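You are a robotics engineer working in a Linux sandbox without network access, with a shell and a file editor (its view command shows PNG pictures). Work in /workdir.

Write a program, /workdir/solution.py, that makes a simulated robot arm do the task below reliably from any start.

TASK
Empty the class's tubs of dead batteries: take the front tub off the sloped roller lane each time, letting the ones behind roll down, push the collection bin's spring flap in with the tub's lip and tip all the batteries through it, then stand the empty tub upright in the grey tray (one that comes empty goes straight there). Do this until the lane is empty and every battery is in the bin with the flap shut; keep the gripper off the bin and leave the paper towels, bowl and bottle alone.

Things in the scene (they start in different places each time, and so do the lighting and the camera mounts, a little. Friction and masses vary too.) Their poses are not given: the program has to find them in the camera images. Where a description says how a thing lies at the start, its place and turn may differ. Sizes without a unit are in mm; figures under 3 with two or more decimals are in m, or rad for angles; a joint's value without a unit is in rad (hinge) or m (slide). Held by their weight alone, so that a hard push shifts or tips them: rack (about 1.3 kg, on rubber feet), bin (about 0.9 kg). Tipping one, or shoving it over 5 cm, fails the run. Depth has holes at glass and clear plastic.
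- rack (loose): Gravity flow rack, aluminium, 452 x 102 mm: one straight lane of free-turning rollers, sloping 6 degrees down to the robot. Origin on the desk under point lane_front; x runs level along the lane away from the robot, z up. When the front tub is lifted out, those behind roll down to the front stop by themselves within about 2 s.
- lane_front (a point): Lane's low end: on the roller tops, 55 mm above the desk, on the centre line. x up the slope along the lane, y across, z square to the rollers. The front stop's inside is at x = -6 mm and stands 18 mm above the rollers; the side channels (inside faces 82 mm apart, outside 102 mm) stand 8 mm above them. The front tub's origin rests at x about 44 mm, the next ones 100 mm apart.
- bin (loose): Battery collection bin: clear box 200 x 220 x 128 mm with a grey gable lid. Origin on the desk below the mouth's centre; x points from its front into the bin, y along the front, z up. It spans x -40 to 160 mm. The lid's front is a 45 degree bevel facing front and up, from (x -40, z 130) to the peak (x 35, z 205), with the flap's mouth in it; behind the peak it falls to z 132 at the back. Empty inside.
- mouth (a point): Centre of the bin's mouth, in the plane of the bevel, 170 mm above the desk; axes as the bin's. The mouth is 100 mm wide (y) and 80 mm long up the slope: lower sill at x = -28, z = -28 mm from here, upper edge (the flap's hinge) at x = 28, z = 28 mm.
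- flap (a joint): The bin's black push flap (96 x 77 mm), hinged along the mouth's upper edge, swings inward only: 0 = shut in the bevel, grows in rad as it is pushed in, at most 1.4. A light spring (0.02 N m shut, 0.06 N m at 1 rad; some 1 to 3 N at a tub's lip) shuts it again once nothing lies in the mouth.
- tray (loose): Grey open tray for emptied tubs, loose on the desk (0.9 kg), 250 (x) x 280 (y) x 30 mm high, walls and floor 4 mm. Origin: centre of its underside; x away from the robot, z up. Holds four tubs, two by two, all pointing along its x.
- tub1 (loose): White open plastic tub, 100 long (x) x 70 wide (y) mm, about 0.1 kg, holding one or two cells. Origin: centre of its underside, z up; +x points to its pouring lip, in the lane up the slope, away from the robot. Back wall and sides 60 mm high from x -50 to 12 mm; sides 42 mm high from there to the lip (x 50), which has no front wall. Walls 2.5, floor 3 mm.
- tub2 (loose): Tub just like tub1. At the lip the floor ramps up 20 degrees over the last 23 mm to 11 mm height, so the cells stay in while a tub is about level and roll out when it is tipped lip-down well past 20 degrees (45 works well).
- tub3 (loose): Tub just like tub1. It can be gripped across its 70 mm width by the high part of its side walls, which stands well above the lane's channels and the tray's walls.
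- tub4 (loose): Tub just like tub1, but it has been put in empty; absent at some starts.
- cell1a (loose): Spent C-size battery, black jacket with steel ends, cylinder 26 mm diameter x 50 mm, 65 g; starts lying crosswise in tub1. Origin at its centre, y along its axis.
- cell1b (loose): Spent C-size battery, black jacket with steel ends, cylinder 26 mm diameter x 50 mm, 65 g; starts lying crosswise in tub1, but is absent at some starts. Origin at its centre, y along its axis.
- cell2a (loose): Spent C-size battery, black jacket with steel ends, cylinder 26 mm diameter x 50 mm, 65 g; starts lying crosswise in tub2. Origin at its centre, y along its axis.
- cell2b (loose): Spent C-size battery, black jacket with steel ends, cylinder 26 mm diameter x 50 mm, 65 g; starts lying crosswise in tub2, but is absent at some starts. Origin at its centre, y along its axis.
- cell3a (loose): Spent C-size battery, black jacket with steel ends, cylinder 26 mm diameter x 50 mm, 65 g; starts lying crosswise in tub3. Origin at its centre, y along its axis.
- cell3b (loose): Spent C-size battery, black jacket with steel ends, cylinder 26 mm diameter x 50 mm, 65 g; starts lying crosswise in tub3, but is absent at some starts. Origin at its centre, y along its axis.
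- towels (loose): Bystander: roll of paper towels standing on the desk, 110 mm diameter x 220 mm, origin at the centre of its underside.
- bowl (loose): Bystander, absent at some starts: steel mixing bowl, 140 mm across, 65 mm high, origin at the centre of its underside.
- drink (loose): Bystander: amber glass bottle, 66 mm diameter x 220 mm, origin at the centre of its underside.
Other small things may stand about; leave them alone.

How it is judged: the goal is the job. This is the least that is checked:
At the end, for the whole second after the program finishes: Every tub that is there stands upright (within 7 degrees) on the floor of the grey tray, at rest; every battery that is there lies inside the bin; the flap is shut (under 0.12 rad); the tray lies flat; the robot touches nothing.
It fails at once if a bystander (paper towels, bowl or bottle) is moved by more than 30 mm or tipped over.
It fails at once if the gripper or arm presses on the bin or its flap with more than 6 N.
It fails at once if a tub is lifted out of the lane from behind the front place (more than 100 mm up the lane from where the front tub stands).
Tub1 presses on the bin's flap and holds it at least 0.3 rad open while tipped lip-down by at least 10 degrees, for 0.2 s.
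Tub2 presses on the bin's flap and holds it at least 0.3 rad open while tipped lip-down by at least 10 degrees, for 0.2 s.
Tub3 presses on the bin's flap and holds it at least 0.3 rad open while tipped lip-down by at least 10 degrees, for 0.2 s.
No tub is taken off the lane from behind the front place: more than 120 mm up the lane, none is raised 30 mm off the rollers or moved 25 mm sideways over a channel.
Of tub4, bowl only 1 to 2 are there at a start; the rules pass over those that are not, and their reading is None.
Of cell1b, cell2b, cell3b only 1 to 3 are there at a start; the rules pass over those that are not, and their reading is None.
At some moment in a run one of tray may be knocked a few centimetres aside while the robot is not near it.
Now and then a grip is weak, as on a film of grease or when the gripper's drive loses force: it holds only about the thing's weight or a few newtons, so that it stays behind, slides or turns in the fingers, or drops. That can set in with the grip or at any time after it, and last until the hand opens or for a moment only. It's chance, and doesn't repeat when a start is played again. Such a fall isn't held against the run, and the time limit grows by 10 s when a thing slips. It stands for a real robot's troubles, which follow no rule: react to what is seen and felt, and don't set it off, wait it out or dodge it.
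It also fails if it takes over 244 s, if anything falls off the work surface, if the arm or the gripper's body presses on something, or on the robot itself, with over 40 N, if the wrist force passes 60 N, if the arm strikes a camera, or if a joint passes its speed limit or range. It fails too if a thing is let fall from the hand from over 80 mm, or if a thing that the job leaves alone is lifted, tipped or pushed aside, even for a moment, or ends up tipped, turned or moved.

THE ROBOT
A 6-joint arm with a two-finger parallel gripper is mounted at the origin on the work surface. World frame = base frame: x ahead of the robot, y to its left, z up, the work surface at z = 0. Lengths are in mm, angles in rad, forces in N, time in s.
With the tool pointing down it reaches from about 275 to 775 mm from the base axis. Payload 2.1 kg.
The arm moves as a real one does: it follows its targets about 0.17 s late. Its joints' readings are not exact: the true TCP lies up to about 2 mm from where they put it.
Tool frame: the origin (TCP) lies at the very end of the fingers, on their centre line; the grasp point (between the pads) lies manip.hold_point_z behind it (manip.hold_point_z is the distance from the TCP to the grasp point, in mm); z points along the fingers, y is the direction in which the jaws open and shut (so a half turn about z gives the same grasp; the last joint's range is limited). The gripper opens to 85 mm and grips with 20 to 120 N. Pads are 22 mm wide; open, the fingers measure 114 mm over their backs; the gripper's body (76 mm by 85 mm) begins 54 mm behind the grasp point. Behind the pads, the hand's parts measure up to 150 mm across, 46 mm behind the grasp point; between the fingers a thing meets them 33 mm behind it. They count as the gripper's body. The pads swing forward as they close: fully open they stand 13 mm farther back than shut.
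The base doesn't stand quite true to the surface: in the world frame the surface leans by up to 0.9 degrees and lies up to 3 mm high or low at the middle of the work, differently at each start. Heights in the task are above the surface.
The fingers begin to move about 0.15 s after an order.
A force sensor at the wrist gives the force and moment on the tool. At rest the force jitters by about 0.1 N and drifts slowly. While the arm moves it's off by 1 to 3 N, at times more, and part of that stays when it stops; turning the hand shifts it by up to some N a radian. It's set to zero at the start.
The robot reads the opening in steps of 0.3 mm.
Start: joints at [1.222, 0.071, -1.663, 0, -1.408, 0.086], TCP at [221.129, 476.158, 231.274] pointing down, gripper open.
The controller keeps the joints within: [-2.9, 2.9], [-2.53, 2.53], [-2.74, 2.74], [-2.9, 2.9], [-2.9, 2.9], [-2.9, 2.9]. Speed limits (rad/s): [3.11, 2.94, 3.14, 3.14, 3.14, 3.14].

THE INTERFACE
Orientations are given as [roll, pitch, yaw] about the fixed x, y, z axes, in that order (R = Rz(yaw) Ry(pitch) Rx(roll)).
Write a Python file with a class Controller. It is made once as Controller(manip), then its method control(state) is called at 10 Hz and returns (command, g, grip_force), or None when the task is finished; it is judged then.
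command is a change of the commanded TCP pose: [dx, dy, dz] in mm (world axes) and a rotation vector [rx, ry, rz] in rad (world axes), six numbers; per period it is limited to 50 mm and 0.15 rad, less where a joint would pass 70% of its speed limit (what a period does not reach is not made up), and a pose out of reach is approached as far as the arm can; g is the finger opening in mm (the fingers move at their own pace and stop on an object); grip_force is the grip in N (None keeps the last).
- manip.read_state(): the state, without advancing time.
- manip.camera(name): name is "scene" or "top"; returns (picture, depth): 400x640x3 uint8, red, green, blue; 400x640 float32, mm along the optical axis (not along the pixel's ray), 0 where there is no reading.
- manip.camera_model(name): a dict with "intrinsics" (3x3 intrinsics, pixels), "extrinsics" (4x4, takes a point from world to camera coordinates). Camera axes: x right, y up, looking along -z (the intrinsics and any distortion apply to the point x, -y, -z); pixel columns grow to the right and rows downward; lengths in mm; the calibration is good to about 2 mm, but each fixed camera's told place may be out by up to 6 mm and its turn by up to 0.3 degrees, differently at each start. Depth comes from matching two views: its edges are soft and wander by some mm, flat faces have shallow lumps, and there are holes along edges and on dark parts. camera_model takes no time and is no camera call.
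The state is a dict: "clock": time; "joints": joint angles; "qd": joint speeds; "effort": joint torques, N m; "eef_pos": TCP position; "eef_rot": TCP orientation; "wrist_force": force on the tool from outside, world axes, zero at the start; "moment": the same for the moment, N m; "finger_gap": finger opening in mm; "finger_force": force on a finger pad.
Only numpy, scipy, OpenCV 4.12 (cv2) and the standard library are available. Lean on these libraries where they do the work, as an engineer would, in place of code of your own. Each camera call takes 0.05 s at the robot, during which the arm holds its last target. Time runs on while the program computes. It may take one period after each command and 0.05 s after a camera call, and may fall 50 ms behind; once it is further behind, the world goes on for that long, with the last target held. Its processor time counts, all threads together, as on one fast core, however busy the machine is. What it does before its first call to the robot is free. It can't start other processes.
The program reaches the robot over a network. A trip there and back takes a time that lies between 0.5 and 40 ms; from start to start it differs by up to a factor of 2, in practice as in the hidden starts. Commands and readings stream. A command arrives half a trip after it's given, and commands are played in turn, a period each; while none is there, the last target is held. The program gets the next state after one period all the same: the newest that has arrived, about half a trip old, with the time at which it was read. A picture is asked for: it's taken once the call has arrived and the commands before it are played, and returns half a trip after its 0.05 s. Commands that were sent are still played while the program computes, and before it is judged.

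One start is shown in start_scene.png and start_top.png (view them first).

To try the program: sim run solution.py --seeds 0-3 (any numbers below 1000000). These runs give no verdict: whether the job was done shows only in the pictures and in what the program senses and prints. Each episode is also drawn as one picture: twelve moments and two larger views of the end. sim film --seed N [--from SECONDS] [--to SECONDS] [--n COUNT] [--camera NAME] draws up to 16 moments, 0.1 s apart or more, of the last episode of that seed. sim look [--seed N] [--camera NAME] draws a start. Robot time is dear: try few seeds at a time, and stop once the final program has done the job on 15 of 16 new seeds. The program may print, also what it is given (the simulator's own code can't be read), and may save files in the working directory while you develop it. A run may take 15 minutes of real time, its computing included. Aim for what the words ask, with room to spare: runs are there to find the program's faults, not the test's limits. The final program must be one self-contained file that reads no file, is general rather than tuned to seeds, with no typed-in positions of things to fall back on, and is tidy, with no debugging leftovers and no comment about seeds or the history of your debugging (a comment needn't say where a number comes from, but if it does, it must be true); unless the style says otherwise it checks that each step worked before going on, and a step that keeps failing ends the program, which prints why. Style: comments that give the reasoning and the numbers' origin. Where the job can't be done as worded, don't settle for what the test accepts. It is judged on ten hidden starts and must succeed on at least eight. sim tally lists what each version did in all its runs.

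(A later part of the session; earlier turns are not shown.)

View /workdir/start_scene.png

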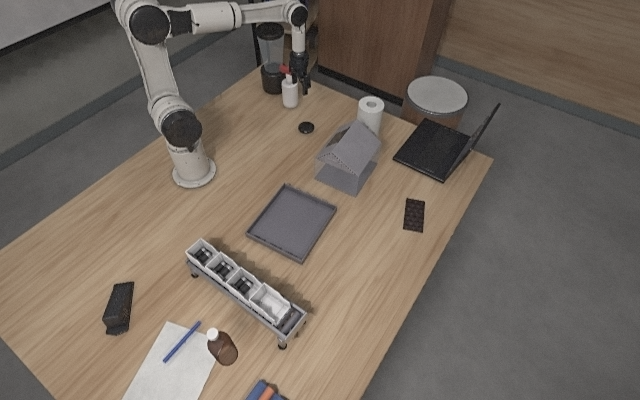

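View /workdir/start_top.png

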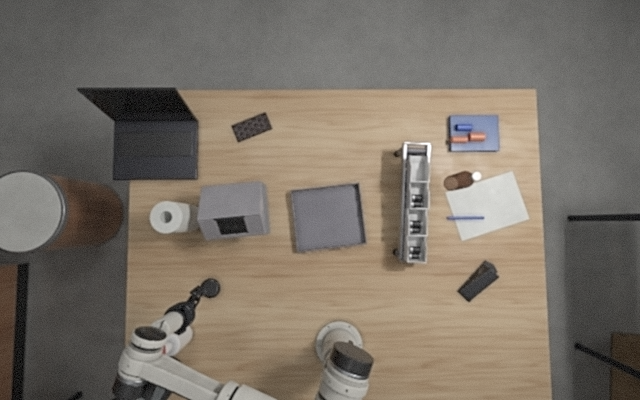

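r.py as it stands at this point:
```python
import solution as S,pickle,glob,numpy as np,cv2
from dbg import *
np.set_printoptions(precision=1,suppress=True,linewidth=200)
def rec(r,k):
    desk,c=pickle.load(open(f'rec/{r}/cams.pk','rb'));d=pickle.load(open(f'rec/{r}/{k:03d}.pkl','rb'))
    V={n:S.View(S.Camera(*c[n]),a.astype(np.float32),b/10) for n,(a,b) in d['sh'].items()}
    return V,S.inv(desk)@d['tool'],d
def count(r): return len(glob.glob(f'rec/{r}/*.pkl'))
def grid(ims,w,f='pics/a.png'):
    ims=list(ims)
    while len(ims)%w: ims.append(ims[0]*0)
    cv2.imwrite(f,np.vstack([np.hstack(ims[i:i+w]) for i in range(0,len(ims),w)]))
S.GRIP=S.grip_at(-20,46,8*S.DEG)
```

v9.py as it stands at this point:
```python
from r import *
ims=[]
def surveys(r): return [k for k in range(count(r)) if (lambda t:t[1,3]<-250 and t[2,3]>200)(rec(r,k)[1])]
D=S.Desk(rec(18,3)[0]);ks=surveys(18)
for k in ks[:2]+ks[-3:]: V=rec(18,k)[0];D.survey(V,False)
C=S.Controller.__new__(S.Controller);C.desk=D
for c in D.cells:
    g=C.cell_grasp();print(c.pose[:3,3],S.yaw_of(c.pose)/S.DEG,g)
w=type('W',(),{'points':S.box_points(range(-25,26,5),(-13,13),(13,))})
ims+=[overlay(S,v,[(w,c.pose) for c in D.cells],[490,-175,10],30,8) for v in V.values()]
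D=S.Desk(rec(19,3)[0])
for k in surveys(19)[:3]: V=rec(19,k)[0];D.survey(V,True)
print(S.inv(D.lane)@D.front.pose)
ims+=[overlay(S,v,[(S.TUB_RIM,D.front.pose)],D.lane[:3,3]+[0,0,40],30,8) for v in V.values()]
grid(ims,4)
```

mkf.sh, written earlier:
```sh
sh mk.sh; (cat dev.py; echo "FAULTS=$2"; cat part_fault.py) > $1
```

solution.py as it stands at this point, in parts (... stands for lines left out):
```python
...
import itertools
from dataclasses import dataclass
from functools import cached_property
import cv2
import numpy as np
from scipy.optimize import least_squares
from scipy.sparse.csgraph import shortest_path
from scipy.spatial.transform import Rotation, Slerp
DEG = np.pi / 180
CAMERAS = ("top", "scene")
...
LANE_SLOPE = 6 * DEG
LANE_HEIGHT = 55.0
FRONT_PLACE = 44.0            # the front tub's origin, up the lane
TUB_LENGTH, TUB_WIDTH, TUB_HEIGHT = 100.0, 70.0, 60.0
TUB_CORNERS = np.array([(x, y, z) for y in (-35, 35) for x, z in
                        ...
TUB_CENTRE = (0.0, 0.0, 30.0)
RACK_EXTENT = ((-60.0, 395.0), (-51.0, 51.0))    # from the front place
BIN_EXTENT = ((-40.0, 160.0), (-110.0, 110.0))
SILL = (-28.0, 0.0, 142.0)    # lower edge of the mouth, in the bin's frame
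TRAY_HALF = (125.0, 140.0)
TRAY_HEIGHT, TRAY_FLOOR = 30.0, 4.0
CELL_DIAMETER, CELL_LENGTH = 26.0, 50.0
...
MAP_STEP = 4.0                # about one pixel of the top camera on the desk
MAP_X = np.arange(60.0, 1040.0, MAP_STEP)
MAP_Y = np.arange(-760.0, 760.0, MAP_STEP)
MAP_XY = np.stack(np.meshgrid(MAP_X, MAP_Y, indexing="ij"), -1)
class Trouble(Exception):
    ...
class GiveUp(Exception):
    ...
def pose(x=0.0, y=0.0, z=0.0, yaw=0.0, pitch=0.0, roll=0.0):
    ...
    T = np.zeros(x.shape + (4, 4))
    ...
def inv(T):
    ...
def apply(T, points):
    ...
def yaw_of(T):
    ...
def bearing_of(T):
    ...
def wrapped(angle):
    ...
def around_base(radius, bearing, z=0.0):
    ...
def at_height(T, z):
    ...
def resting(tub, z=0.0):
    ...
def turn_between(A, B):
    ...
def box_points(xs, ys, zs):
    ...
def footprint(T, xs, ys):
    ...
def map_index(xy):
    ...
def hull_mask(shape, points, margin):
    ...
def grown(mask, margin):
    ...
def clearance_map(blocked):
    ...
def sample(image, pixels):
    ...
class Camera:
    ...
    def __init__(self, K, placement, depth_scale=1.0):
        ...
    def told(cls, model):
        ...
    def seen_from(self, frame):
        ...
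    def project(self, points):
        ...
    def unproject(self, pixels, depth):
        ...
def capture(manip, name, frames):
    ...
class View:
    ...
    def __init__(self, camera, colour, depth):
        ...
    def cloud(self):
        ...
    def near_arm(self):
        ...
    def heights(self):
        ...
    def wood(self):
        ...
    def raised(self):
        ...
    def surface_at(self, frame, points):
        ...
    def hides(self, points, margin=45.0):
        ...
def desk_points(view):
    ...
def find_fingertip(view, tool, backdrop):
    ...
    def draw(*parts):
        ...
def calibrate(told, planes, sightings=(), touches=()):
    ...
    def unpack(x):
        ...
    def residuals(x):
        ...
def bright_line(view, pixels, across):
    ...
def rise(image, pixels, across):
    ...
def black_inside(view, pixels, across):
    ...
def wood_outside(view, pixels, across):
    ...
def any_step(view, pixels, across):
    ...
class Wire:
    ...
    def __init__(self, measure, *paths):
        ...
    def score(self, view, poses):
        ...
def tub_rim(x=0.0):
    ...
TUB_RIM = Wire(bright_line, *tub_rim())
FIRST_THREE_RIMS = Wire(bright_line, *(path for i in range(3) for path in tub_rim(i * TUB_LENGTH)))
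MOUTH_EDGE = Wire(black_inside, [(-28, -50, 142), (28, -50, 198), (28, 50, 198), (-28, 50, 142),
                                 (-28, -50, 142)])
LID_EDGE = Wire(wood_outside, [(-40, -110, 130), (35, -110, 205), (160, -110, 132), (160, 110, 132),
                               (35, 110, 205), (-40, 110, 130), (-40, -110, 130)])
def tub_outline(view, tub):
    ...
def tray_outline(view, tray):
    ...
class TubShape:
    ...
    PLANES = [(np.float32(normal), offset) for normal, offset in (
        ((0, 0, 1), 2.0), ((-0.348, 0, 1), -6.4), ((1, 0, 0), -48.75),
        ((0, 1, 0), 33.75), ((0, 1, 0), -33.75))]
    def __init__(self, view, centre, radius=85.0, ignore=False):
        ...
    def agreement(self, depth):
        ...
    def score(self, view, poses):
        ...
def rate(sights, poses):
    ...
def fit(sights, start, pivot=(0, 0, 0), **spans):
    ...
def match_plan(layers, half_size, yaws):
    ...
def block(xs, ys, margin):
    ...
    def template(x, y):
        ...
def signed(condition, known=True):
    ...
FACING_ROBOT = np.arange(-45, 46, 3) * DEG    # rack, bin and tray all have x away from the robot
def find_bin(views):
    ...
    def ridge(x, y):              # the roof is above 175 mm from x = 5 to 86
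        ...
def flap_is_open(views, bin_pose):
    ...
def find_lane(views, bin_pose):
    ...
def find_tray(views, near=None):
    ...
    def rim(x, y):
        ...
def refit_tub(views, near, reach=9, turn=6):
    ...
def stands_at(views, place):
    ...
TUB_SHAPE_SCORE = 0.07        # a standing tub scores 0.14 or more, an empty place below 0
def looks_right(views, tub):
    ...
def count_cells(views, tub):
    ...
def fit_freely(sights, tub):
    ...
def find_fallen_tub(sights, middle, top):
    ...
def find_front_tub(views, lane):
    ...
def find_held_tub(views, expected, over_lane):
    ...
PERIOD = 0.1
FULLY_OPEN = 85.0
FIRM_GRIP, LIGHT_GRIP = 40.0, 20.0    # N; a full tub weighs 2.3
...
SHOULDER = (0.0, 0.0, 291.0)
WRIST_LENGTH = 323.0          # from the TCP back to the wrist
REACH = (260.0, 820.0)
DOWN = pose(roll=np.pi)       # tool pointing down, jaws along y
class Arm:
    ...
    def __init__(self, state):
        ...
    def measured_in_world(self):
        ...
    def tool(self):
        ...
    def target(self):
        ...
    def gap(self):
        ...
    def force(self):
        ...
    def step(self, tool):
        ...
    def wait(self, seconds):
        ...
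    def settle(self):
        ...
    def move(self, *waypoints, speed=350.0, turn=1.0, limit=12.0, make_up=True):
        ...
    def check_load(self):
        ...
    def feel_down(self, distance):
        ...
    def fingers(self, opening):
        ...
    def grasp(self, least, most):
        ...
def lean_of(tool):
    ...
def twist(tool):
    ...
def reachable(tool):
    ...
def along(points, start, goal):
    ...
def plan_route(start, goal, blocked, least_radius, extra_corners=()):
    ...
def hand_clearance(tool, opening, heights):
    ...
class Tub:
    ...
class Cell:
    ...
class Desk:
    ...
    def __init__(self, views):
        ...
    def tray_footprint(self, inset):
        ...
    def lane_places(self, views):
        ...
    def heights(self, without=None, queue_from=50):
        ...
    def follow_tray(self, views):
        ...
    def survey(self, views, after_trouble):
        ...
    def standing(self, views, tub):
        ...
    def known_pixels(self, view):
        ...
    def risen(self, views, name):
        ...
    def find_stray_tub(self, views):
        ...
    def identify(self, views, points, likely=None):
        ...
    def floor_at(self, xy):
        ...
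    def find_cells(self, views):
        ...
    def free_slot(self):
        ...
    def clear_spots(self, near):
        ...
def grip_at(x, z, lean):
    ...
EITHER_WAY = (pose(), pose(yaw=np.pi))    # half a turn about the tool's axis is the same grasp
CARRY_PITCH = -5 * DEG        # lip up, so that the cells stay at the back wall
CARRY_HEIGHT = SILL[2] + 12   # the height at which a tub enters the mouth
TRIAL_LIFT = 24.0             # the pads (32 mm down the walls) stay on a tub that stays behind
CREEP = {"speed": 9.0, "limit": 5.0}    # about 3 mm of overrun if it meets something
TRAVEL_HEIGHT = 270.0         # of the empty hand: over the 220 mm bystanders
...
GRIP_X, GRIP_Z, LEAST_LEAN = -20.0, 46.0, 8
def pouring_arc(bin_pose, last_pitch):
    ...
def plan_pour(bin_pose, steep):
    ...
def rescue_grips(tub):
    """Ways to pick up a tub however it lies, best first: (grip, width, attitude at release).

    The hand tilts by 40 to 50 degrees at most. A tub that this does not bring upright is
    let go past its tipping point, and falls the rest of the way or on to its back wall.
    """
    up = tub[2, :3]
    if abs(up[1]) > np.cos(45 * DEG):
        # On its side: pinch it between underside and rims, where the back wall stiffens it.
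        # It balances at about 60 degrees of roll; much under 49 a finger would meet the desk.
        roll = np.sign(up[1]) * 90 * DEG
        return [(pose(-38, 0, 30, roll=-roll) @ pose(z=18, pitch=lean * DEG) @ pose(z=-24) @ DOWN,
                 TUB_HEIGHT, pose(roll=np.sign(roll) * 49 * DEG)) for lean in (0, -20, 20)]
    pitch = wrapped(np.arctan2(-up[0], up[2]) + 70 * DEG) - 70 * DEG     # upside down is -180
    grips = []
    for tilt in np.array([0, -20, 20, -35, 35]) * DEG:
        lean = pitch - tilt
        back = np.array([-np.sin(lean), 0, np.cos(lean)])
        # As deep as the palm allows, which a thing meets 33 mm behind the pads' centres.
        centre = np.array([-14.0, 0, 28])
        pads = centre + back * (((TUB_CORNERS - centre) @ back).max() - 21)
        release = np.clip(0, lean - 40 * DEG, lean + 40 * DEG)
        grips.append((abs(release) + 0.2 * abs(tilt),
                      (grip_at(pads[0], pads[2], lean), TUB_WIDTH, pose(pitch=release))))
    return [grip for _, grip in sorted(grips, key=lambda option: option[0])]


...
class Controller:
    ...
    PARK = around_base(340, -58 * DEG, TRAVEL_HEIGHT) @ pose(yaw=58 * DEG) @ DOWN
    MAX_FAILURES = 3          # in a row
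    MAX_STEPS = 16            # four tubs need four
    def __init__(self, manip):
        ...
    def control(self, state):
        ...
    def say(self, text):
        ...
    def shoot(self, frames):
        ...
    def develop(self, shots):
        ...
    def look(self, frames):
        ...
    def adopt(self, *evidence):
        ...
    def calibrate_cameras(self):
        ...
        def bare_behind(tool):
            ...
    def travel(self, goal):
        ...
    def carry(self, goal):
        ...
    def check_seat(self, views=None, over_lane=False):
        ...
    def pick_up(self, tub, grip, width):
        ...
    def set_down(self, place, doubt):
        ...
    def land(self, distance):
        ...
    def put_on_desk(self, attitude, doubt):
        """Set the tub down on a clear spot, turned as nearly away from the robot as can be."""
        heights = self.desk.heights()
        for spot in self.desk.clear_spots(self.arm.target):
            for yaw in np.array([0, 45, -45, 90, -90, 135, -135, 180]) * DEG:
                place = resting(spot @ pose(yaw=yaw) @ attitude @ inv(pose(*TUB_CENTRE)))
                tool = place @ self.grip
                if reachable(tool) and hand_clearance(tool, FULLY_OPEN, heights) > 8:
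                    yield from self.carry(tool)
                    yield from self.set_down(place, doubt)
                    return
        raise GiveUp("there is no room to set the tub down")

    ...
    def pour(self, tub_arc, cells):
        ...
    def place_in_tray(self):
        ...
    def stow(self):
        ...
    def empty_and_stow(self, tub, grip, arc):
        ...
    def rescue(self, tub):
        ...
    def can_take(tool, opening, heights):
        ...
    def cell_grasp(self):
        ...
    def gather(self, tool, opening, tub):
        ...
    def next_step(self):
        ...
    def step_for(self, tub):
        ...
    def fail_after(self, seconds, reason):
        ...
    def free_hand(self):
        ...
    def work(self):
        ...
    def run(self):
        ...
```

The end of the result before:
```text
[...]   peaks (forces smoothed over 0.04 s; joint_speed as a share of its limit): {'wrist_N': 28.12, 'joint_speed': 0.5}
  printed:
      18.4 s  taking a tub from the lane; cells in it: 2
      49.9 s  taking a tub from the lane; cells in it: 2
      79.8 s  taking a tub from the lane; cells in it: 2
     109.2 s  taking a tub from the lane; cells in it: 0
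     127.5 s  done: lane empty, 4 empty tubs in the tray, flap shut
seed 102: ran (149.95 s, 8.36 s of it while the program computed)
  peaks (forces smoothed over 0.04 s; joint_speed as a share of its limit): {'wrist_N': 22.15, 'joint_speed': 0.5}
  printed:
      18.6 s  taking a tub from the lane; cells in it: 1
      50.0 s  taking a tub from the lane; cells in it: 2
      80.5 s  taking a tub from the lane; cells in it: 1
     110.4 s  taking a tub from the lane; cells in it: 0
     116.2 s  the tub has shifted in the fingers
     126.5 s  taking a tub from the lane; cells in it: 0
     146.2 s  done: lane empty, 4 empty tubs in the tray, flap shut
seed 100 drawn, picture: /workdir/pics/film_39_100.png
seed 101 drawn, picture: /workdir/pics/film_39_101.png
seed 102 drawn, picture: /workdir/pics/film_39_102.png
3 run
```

```bash
cd /workdir; cat > v9.py <<'E'
from r import *
ims=[]
D=S.Desk(rec(15,3)[0]);ks=[]
for k in range(count(15)):
    V,tool,d=rec(15,k)
    if np.linalg.norm(tool[:3,3]-D.lane[:3,3])<70: ks.append(k)
for k in ks[-2:]:
    V,tool,d=rec(15,k);T=tool@S.inv(S.GRIP);ims.append(overlay(S,V['scene'],[(S.TUB_RIM,T)],D.lane[:3,3]+[0,0,50],30,8))
D=S.Desk(rec(21,3)[0]);V=rec(21,5)[0];D.survey(V,True);t=D.tubs[0]
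ims+=[overlay(S,v,[(S.TUB_RIM,t.pose)],t.pose[:3,3],40,6) for v in V.values()]
grid(ims,4)
h=D.heights(t);print(t.pose,D.lane[:3,3]);roll=np.sign(t.pose[2,1])*np.pi/2
for x,z,w in((-38,30,60),(-20,30,60),(0,30,60),(30,21,42)):
  for o in(85,w+15):
    print(x,o,[round(min(S.hand_clearance(t.pose@S.pose(x,0,z,roll=-roll)@S.pose(z=18,pitch=l*S.DEG)@S.pose(z=-24+b)@S.DOWN,o,h) for b in(0,35,70))) for l in(0,-20,20)])
E
python3 v9.py
```

View /workdir/pics/a.png

```text
[[   0.9    0.1   -0.5  358.9]
 [   0.5   -0.1    0.9 -256.1]
 [   0.    -1.    -0.1   41.1]
 [   0.     0.     0.     1. ]] [ 388.1 -332.4   59.4]
-38 85 [-71, -74, -74]
-38 75 [-74, -77, -75]
-20 85 [-70, -74, -68]
-20 75 [-27, -30, -68]
0 85 [-24, -31, -23]
0 75 [-27, -31, -26]
30 85 [-18, -28, 29]
30 57 [-18, -28, 29]
```

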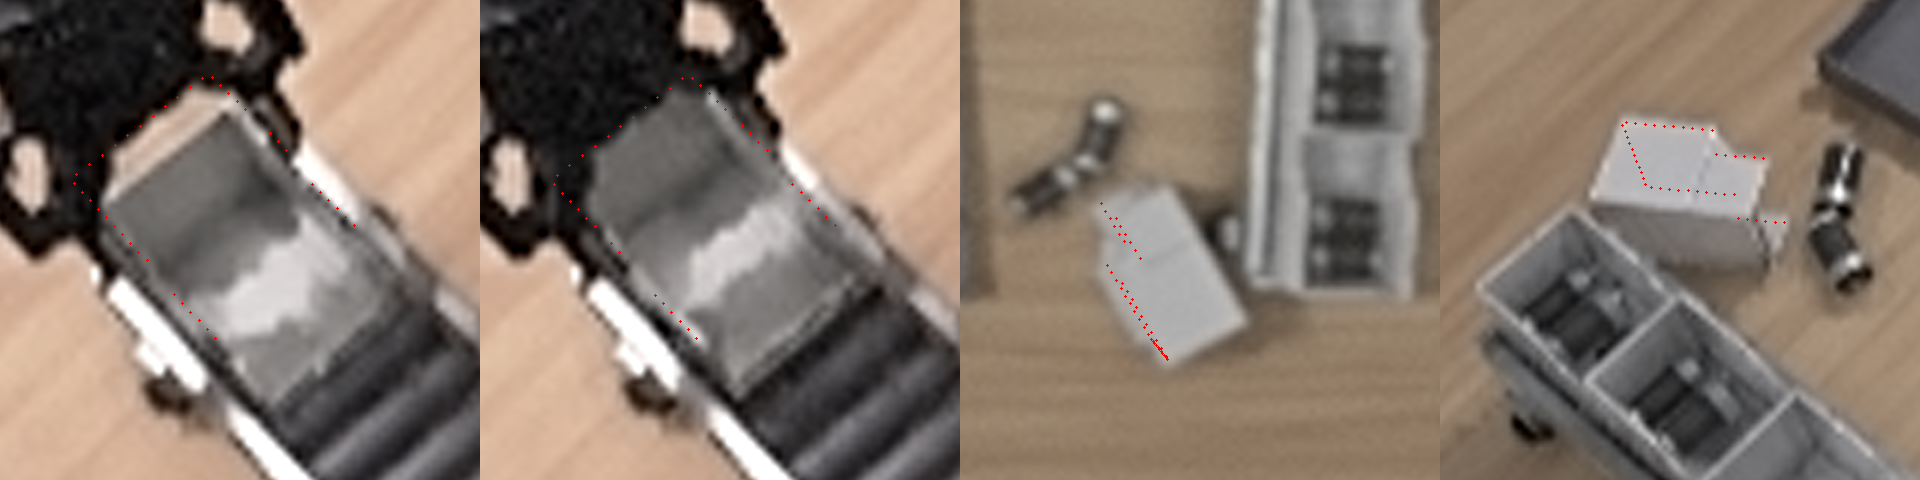

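```bash
cd /workdir; python3 - <<'E'
def rep(s,a,b):
    assert s.count(a)==1,(a,s.count(a)); return s.replace(a,b)
s=open('part_job.py').read()
a=s.index("        # On its side: pinch");b=s.index("    pitch = wrapped")
s=s[:a]+'''        # On its side: pinch it between underside and rim, best where the back wall stiffens it.
        # It balances at about 60 degrees of roll; much under 49 a finger would meet the desk.
        side = np.sign(up[1]) * DEG
        return [(pose(x, 0, width / 2, roll=-90 * side) @ pose(z=18, pitch=lean * DEG) @ pose(z=-24) @ DOWN,
                 width, pose(roll=49 * side))
                for x, width in ((-38, TUB_HEIGHT), (-5, TUB_HEIGHT), (30, 42)) for lean in (0, -20, 20)]
'''+s[b:]
s=rep(s,"hand_clearance(tool, FULLY_OPEN, heights) > 8","hand_clearance(tool, FULLY_OPEN, heights) > 4")
open('part_job.py','w').write(s)
E
sh mkf.sh fa.py "{0:('carry',.8)}"; md5sum solution.py
(sim run fa.py --seeds 13-13 > oa.txt 2>&1 &  sim run solution.py --seeds 103-105 > ob.txt 2>&1; wait); cat oa.txt ob.txt
```

```text
ea67968dc27670c15d1de47cc6e727c2  solution.py
seed 13: stopped at 244.01 s: out of time (244.01 s, 13.78 s of it while the program computed)
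  peaks (forces smoothed over 0.04 s; joint_speed as a share of its limit): {'wrist_N': 24.68, 'joint_speed': 0.49}
  printed:
    /workdir/rec/22
       survey 4 lane tray [438, 37, 0, 4] [] [] 
      18.7 s  taking a tub from the lane; cells in it: 2
    INJECT 26.2 [ 367. -319.  165.]
      27.0 s  the load slipped out of the fingers
       survey 3 lane tray [438, 38, 0, 4] [('fallen', 0, [364, -261, 39, 31, 93])] [[476, -130, 0, -86, 0], [338, -125, 0, -113, 0]] 
      29.7 s  rescuing a tub that lies awkwardly
      29.7 s  the hand cannot get at a fallen tub
       survey 3 lane tray [438, 38, 0, 4] [('fallen', 0, [365, -260, 40, 34, 94])] [[474, -128, 0, -84, 0], [338, -124, 0, -117, 0]] 
      32.9 s  rescuing a tub that lies awkwardly
       survey 3 lane tray [450, 8, 0, 3] [('desk', 0, [234, 262, 0, 102, 0])] [[484, -160, 0, -96, 0], [345, -150, 0, -80, 0]] 
      58.4 s  picking up a spilt cell
       survey 3 lane tray [450, 8, 0, 3] [('desk', 1, [236, 262, 0, 102, 0])] [[345, -149, 0, -84, 0]] 
      80.5 s  taking a tub from the desk; cells in it: 1
       survey 3 lane tray [450, 8, 0, 3] [('tray', 0, [65, 60, 4, 1, 0])] [[346, -148, 0, -95, 0]] 
     116.2 s  picking up a spilt cell
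       survey 3 lane tray [450, 8, 0, 3] [('tray', 1, [64, 59, 4, 2, 0])] [] 
     138.4 s  taking a tub from the tray; cells in it: 1
       survey 3 lane tray [451, 8, 0, 3] [('tray', 1, [61, 59, 4, 0, 0])] [] 
     173.1 s  taking a tub from the tray; cells in it: 1
       survey 3 lane tray [451, 8, 0, 3] [('tray', 0, [62, 59, 4, 1, 0])] [] 
     208.0 s  taking a tub from the lane; cells in it: 2
       survey 2 lane tray [450, 8, 0, 3] [('tray', 0, [62, 59, 4, 0, 0]), ('tray', 0, [61, -58, 4, 0, 0])] [] 
     238.6 s  taking a tub from the lane; cells in it: 2
seed 13 drawn, picture: /workdir/pics/film_40_13.png
1 run
seed 103: ran (136.87 s, 8.96 s of it while the program computed)
  peaks (forces smoothed over 0.04 s; joint_speed as a share of its limit): {'wrist_N': 18.98, 'joint_speed': 0.5}
  printed:
      18.1 s  taking a tub from the lane; cells in it: 2
      48.7 s  taking a tub from the lane; cells in it: 2
      81.7 s  taking a tub from the lane; cells in it: 2
     113.3 s  taking a tub from the lane; cells in it: 0
     134.6 s  done: lane empty, 4 empty tubs in the tray, flap shut
seed 104: ran (127.17 s, 6.18 s of it while the program computed)
  peaks (forces smoothed over 0.04 s; joint_speed as a share of its limit): {'wrist_N': 25.27, 'joint_speed': 0.49}
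  printed:
      18.4 s  taking a tub from the lane; cells in it: 2
      48.5 s  taking a tub from the lane; cells in it: 2
      76.8 s  taking a tub from the lane; cells in it: 2
     105.6 s  taking a tub from the lane; cells in it: 0
     124.8 s  done: lane empty, 4 empty tubs in the tray, flap shut
seed 105: ran (111.91 s, 5.1 s of it while the program computed)
  peaks (forces smoothed over 0.04 s; joint_speed as a share of its limit): {'wrist_N': 22.91, 'joint_speed': 0.49}
  printed:
      18.8 s  taking a tub from the lane; cells in it: 2
      49.7 s  taking a tub from the lane; cells in it: 2
      79.9 s  taking a tub from the lane; cells in it: 2
     109.6 s  done: lane empty, 3 empty tubs in the tray, flap shut
seed 103 drawn, picture: /workdir/pics/film_43_103.png
seed 104 drawn, picture: /workdir/pics/film_43_104.png
seed 105 drawn, picture: /workdir/pics/film_43_105.png
3 run
```

```bash
cd /workdir; sed -n 1,130p solution.py; sed -n '/^def find_fingertip/,/^# ---.*models/p' solution.py;  sed -n '/^def find_bin/,/^class Arm/p' solution.py; python3 - <<'E'
import ast,re
src=open('solution.py').read();t=ast.parse(src)
names=[n.name for n in ast.walk(t) if isinstance(n,(ast.FunctionDef,ast.ClassDef))]+[x.id for n in t.body if isinstance(n,ast.Assign) for y in n.targets for x in ast.walk(y) if isinstance(x,ast.Name)]
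print('unused',[n for n in names if len(re.findall(r'\b'+n+r'\b',src))<2])
E
```

```text
"""Empty tubs of dead batteries from a roller lane into a flap bin, and stand them in a tray.

The cameras are first corrected against the arm, because as told they are out by more than
the jaws clear a tub. Then the program repeats: park, survey the desk, do the most pressing
step. Every step is checked by the survey after it, so a slip or a knock only changes what
the next step is. Lengths are in mm, and poses are 4x4 matrices in a frame on the desk's
surface, under the arm's base.
"""
import itertools
from dataclasses import dataclass
from functools import cached_property

import cv2
import numpy as np
from scipy.optimize import least_squares
from scipy.sparse.csgraph import shortest_path
from scipy.spatial.transform import Rotation, Slerp

DEG = np.pi / 180
CAMERAS = ("top", "scene")

# ---- Sizes from the task description (mm) ----
LANE_SLOPE = 6 * DEG
LANE_HEIGHT = 55.0
FRONT_PLACE = 44.0            # the front tub's origin, up the lane
TUB_LENGTH, TUB_WIDTH, TUB_HEIGHT = 100.0, 70.0, 60.0
TUB_CORNERS = np.array([(x, y, z) for y in (-35, 35) for x, z in
                        ((-50, 0), (50, 0), (50, 42), (12, 60), (-50, 60))], float)
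TUB_CENTRE = (0.0, 0.0, 30.0)
RACK_EXTENT = ((-60.0, 395.0), (-51.0, 51.0))    # from the front place
BIN_EXTENT = ((-40.0, 160.0), (-110.0, 110.0))
SILL = (-28.0, 0.0, 142.0)    # lower edge of the mouth, in the bin's frame
TRAY_HALF = (125.0, 140.0)
TRAY_HEIGHT, TRAY_FLOOR = 30.0, 4.0
CELL_DIAMETER, CELL_LENGTH = 26.0, 50.0

# ---- Plan view of everything the arm can reach (775 mm) ----
MAP_STEP = 4.0                # about one pixel of the top camera on the desk
MAP_X = np.arange(60.0, 1040.0, MAP_STEP)
MAP_Y = np.arange(-760.0, 760.0, MAP_STEP)
MAP_XY = np.stack(np.meshgrid(MAP_X, MAP_Y, indexing="ij"), -1)


class Trouble(Exception):
    """A step went wrong, but may be tried again after a fresh look."""


class GiveUp(Exception):
    """The job cannot go on; the message says why."""


# ------------------------------------------------------------------ geometry

def pose(x=0.0, y=0.0, z=0.0, yaw=0.0, pitch=0.0, roll=0.0):
    """4x4 pose, or a stack of them if given arrays. Positive pitch dips the x axis."""
    x, y, z, yaw, pitch, roll = np.broadcast_arrays(x, y, z, yaw, pitch, roll)
    T = np.zeros(x.shape + (4, 4))
    T[..., :3, :3] = Rotation.from_euler("xyz", np.stack([roll, pitch, yaw], -1)).as_matrix()
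    T[..., :3, 3] = np.stack([x, y, z], -1)
    T[..., 3, 3] = 1.0
    return T


def inv(T):
    return np.linalg.inv(T)


def apply(T, points):
    """Points given in frame T (one pose or a stack), expressed in its parent frame."""
    shift = T[:3, 3] if T.ndim == 2 else T[:, None, :3, 3]
    return np.asarray(points, float) @ np.swapaxes(T[..., :3, :3], -1, -2) + shift


def yaw_of(T):
    return np.arctan2(T[1, 0], T[0, 0])


def bearing_of(T):
    return np.arctan2(T[1, 3], T[0, 3])


def wrapped(angle):
    return (angle + np.pi) % (2 * np.pi) - np.pi


def around_base(radius, bearing, z=0.0):
    return pose(yaw=bearing) @ pose(x=radius, z=z)


def at_height(T, z):
    return pose(z=z - T[2, 3]) @ T


def resting(tub, z=0.0):
    """The tub moved up or down until its lowest corner is at z."""
    return pose(z=z - apply(tub, TUB_CORNERS)[:, 2].min()) @ tub


def turn_between(A, B):
    """Rotation vector, in the parent frame, that turns A into B."""
    return Rotation.from_matrix(B[:3, :3] @ A[:3, :3].T).as_rotvec()


def box_points(xs, ys, zs):
    return np.array(list(itertools.product(xs, ys, zs)), float)


def footprint(T, xs, ys):
    """Map mask of a rectangle given in frame T."""
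    local = (MAP_XY - T[:2, 3]) @ pose(yaw=yaw_of(T))[:2, :2]
    return ((local[..., 0] > xs[0]) & (local[..., 0] < xs[1])
            & (local[..., 1] > ys[0]) & (local[..., 1] < ys[1]))


def map_index(xy):
    index = np.rint((np.asarray(xy)[..., :2] - MAP_XY[0, 0]) / MAP_STEP).astype(int)
    return np.clip(index[..., 0], 0, len(MAP_X) - 1), np.clip(index[..., 1], 0, len(MAP_Y) - 1)


def hull_mask(shape, points, margin):
    """Mask of the convex hull of (column, row) points, grown by `margin` cells."""
    mask = np.zeros(shape, np.uint8)
    cv2.fillConvexPoly(mask, cv2.convexHull(np.rint(points).astype(np.int32)), 1)
    return grown(mask, margin)


def grown(mask, margin):
    disc = cv2.getStructuringElement(cv2.MORPH_ELLIPSE, (2 * margin + 1,) * 2)
    return cv2.dilate(mask.astype(np.uint8), disc) > 0

def find_fingertip(view, tool, backdrop):
    """Pixel of the TCP, from the outline of the shut fingers against the wood, or None.

    backdrop: an earlier view from the same camera, with the fingers elsewhere.
    """
    zoom, half, reach = 4, 24, 6      # the told cameras are out by up to 13 mm, or 4 pixels
    centre = view.camera.project(tool[None, :3, 3])[0][0]

    def draw(*parts):
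        """Silhouette of convex parts: (half thickness, [(half width, z), ...]) each."""
        image = np.zeros((2 * half * zoom + 1,) * 2, np.float32)
        for x, profile in parts:
            corners = np.vstack([box_points((-x, x), (-y, y), (z,)) for y, z in profile])
            pixels = (view.camera.project(apply(tool, corners))[0] - centre + half) * zoom
            cv2.fillConvexPoly(image, cv2.convexHull(np.rint(pixels * 16).astype(np.int32)), 1.0, shift=4)
        return image

    # Pads and links as measured in pictures of the gripper. Only the last 55 mm are compared.
    hand = draw((11, [(5, 0), (12, -10), (12, -60)]), (13, [(25, -46), (62, -85), (40, -110)]))
    template = -cv2.GaussianBlur(hand, (0, 0), 1.2 * zoom)
    steps = np.arange(-(half + reach) * zoom, (half + reach) * zoom + 1) / zoom
    pixels = centre + np.dstack(np.meshgrid(steps, steps))
    patch = sample(view.colour, pixels)
    # Leave out what lies before other things than wood, with room for the shift.
    orange = sample(backdrop.log_red - backdrop.log_blue, pixels)
    cluttered = grown(orange < np.percentile(orange, 75) / 2, 4 * zoom)
    inner = slice(reach * zoom, -reach * zoom)
    window = draw((11, [(20, 12), (45, -55)])) * ~cluttered[inner, inner]
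    if not window[half * zoom, half * zoom]:
        return None
    # Red less blue is the same for the black fingers and for the glints on them.
    match = cv2.matchTemplate(patch[..., 0] - patch[..., 2], template, cv2.TM_CCOEFF_NORMED, mask=window)
    _, quality, _, place = cv2.minMaxLoc(np.nan_to_num(match, posinf=0, neginf=0))
    return centre + np.array(place) / zoom - reach if quality > 0.85 else None


def calibrate(told, planes, sightings=(), touches=()):
    """The desk's frame in the world, and the cameras corrected to agree with the arm.

    planes: per camera, points on the desk as it sees it. sightings: (camera, TCP, pixel).
    touches: TCP positions at which the fingers met the desk. Every residual is divided by
    its expected size; those of the cameras are half the limits that the task states.
    """
    def unpack(x):
        cameras = {}
        for name, p in zip(CAMERAS, x[3:].reshape(2, 7)):
            change = pose(*3.0 * p[:3], *0.15 * DEG * p[3:6])
            cameras[name] = Camera(told[name].K, told[name].placement @ change, 1 + 0.002 * p[6])
        return pose(z=x[0], pitch=x[1] * DEG, roll=x[2] * DEG), cameras

    def residuals(x):
        desk, cameras = unpack(x)
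        out = [x[3:]]
        for name, camera in cameras.items():
            local = apply(told[name].from_parent, planes[name]) * camera.depth_scale
            out.append(apply(inv(desk) @ camera.placement, local)[:, 2] / 0.7)
        out += [(cameras[name].project([tcp])[0][0] - pixel) / 0.35 for name, tcp, pixel in sightings]
        out += [apply(inv(desk), [tcp])[:, 2] / 0.4 for tcp in touches]
        return np.concatenate(out)

    return unpack(least_squares(residuals, np.zeros(17), loss="soft_l1", f_scale=2.0).x)


# -------------------------------------------------------------------- models
def find_bin(views):
    height = views["top"].heights
    lid = block(*BIN_EXTENT, 20)

    def ridge(x, y):              # the roof is above 175 mm from x = 5 to 86
        return (lid(x, y) > 0) * np.where((x > 5) & (x < 86), 1, -1)

    rough, score = match_plan([(signed((height > 120) & (height < 215)), lid),
                               (signed(height > 175), ridge)], 225, FACING_ROBOT)
    if score < 0.6:               # a real bin gives about 0.85
        raise GiveUp("the bin is not to be seen")
    # The scene camera sees the flap almost edge-on, so only the top camera is used.
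    top = views["top"]
    return fit([(top, MOUTH_EDGE), (top, LID_EDGE)], rough,
               x=(12, 3), y=(12, 3), yaw=(6 * DEG, 2 * DEG))[0]


def flap_is_open(views, bin_pose):
    """Whether the flap's lower half is well off the bevel, as when a cell jams it."""
    bevel = bin_pose @ pose(*SILL, pitch=-45 * DEG)
    depth = views["top"].surface_at(bevel, box_points(range(12, 41, 4), range(-36, 37, 4), (0,)))[:, 2]
    return np.mean(np.abs(depth) > 9) > 0.35


def find_lane(views, bin_pose):
    """Pose of the front place: the frame of a tub that rests against the stop."""
    height = views["top"].heights
    off_bin = ~grown(footprint(bin_pose, *BIN_EXTENT), 3)
    raised = signed((height > LANE_HEIGHT) & (height < 175) & off_bin)
    centre, score = match_plan([(raised, block((-226, 226), (-51, 51), 28))], 270, FACING_ROBOT)
    if score < 0.5:               # a real rack gives about 0.8
        raise GiveUp("the rack is not to be seen")
    # In the height map the rack's middle lies about 210 mm up from the lane's origin.
    rough = centre @ pose(x=-210, z=LANE_HEIGHT, pitch=-LANE_SLOPE) @ pose(x=FRONT_PLACE)
    # Tubs 1 to 3 are always there, and their row gives the lane's direction well.
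    return fit([(view, FIRST_THREE_RIMS) for view in views.values()], rough,
               x=(21, 3), y=(12, 3), yaw=(3 * DEG, 0.75 * DEG))[0]


def find_tray(views, near=None):
    """The tray's pose: anywhere while it is empty, or within a knock of `near`."""
    height = views["top"].heights
    grey = signed(~views["top"].wood, height < 80)
    floor = block((-TRAY_HALF[0], TRAY_HALF[0]), (-TRAY_HALF[1], TRAY_HALF[1]), 16)

    def rim(x, y):
        off_rim = np.abs(np.maximum(np.abs(x) - 123, np.abs(y) - 138))
        return np.where(off_rim < 5, 1, np.where((off_rim > 12) & (off_rim < 24), -1, 0))

    if near is None:
        # Its rim, which blur lowers to some 12 mm, tells it from other flat grey things.
        relief = np.where(height < 40, np.clip((height - 8) / 5, -1, 1), 0)
        rough, score = match_plan([(grey, floor), (relief, rim)], 220, FACING_ROBOT)
        if score < 0.5:           # a real tray gives about 0.75
            raise GiveUp("the tray is not to be seen")
    else:
        grey *= footprint(near, (-240, 240), (-255, 255))
        rough, _ = match_plan([(grey, floor)], 220, yaw_of(near) + np.arange(-15, 16, 3) * DEG)
    return fit([(view, tray_outline(view, rough)) for view in views.values()], rough,
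               x=(18, 3), y=(18, 3), yaw=(4.5 * DEG, 1.5 * DEG))[0]


def refit_tub(views, near, reach=9, turn=6):
    """Pose of a standing tub within `reach` mm and `turn` degrees of `near`, from its rim."""
    return fit([(view, TUB_RIM) for view in views.values()], near,
               x=(reach, 3), y=(reach, 3), yaw=(turn * DEG, 2 * DEG))[0]


def stands_at(views, place):
    """Whether a tub stands at a place: its walls raise a fifth or more of it over 20 mm."""
    cells = footprint(place, (-50, 45), (-38, 38))
    above = apply(inv(place), np.c_[MAP_XY[cells], views["top"].heights[cells]])[:, 2]
    return np.mean(above > 20) > 0.08


TUB_SHAPE_SCORE = 0.07        # a standing tub scores 0.14 or more, an empty place below 0


def looks_right(views, tub):
    """Whether a tub is seen standing as this pose says, with nothing lying on top of it."""
    floor = views["top"].surface_at(tub, box_points(range(-30, 36, 5), (-8, 0, 8), (35,)))[:, 2]
    shapes = [(view, TubShape(view, apply(tub, TUB_CENTRE))) for view in views.values()]
    return np.mean(floor > 42) < 0.15 and rate(shapes, tub[None])[0] > TUB_SHAPE_SCORE


def count_cells(views, tub):
    """Number of cells in a standing tub, from the area that stands above its floor.

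    Walls blur into the depth beside them, so near a wall only what is also dark counts.
    """
    top = views["top"]
    points = box_points(range(-42, 43, 4), range(-24, 25, 4), (22,))
    raised = top.surface_at(tub, points)[:, 2] > 16      # the floor reads up to 8, a cell over 20
    shade = sample(top.colour, top.camera.project(apply(tub, points))[0]).mean(1)
    mid_tub = (np.abs(points[:, 0]) < 36) & (np.abs(points[:, 1]) <= 12)
    area = 16 * np.sum(raised & (mid_tub | (shade < 0.6 * np.percentile(shade, 92))))
    # Measured: none gives up to 340 mm2, one 600 to 1150, two from 1550.
    return int(np.digitize(area, (420, 1350)))


def fit_freely(sights, tub):
    """Fit all six axes, three at a time, and keep the tub above the desk."""
    for axes in ("x y yaw", "z pitch roll", "x z pitch", "y roll yaw", "x y z"):
        spans = {axis: (10, 5) if len(axis) == 1 else (14 * DEG, 7 * DEG) for axis in axes.split()}
        tub, score = fit(sights, tub, TUB_CENTRE, **spans)
    return resting(tub, max(0, apply(tub, TUB_CORNERS)[:, 2].min())), score


def find_fallen_tub(sights, middle, top):
    """Pose and score of a tub that may lie any way up near `middle`, reaching up to `top`."""
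    lying = [pose(pitch=pitch * DEG) for pitch in (0, -35, 35, -90, 180)]
    lying += [pose(roll=roll * DEG) for roll in (-90, 90)]
    dx, dy, yaw = box_points(range(-24, 25, 12), range(-24, 25, 12), np.arange(0, 360, 15) * DEG).T
    guesses = []
    for attitude in lying:
        tub = resting(attitude @ inv(pose(*TUB_CENTRE)))
        on_something = max(0.0, top - apply(tub, TUB_CORNERS)[:, 2].max())
        poses = pose(middle[0] + dx, middle[1] + dy, on_something, yaw) @ tub
        scores = rate(sights, poses)
        # A tub looks much the same end for end, so the best guess of each half turn is kept.
        facing = np.cos(yaw - yaw[scores.argmax()]) > 0
        guesses += [(scores[half].max(), poses[half][scores[half].argmax()]) for half in (facing, ~facing)]
    results = []
    for _, tub in sorted(guesses, key=lambda guess: -guess[0])[:5]:
        results.append(fit_freely(sights, tub))
    return max(results, key=lambda result: result[1])


def find_front_tub(views, lane):
    """Pose of the front tub: on the rollers or, after a slip, with its back up on the stop."""
    flat = refit_tub(views, lane)
    sights = [(view, model) for view in views.values()
              for model in (TUB_RIM, TubShape(view, apply(lane, TUB_CENTRE)))]
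    # The stop is 18 mm high, which dips a tub resting on it by about 11 degrees.
    perched, score = fit(sights, lane @ pose(x=-10, z=10, pitch=11 * DEG),
                         x=(12, 4), y=(6, 3), z=(3, 3), pitch=(3 * DEG, 3 * DEG))
    return perched if score > 1.1 * fit(sights, flat, x=(3, 3), z=(3, 3))[1] else flat


def find_held_tub(views, expected, over_lane):
    """Where a held tub has slipped to, or None if it sits as expected.

    This finds slides from about 15 mm and turns from about 20 degrees.
    """
    sights = [(view, TubShape(view, apply(expected, TUB_CENTRE))) for view in views.values()]
    # It can turn about the pads and slide down. Over the lane its outline is lost against
    # the rack but its rim is clear, and a lengthwise search would latch on to the next tub.
    sights += [(view, TUB_RIM if over_lane else tub_outline(view, expected)) for view in views.values()]
    spans = {"z": (14, 4)} | ({"pitch": (18 * DEG, 6 * DEG)} if over_lane else
                              {"pitch": (42 * DEG, 6 * DEG), "x": (8, 4)})
    # Unslipped, it is still seen up to 3 mm off, which is what the calibration leaves.
    seated, seated_score = fit(sights, expected, x=(3, 3), y=(3, 3), z=(3, 3))
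    aside = (inv(expected) @ seated)[1, 3]
    tub, score = fit(sights, expected @ pose(y=aside, z=-12), (-20, 0, 56), **spans)
    # A seated tub keeps 0.9 of the free fit's score by its outline, and 0.8 by its rim.
    return tub @ pose(y=-aside) if seated_score < (0.7 if over_lane else 0.85) * score else None


# ----------------------------------------------------------------------- arm

PERIOD = 0.1
FULLY_OPEN = 85.0
FIRM_GRIP, LIGHT_GRIP = 40.0, 20.0    # N; a full tub weighs 2.3
# Fitted to the arm's joint readings: the elbow is straight with the wrist 852 mm from the
# shoulder, and at its limit at about 235 mm.
SHOULDER = (0.0, 0.0, 291.0)
WRIST_LENGTH = 323.0          # from the TCP back to the wrist
REACH = (260.0, 820.0)
DOWN = pose(roll=np.pi)       # tool pointing down, jaws along y


class Arm:
unused ['Controller', 'control']
```

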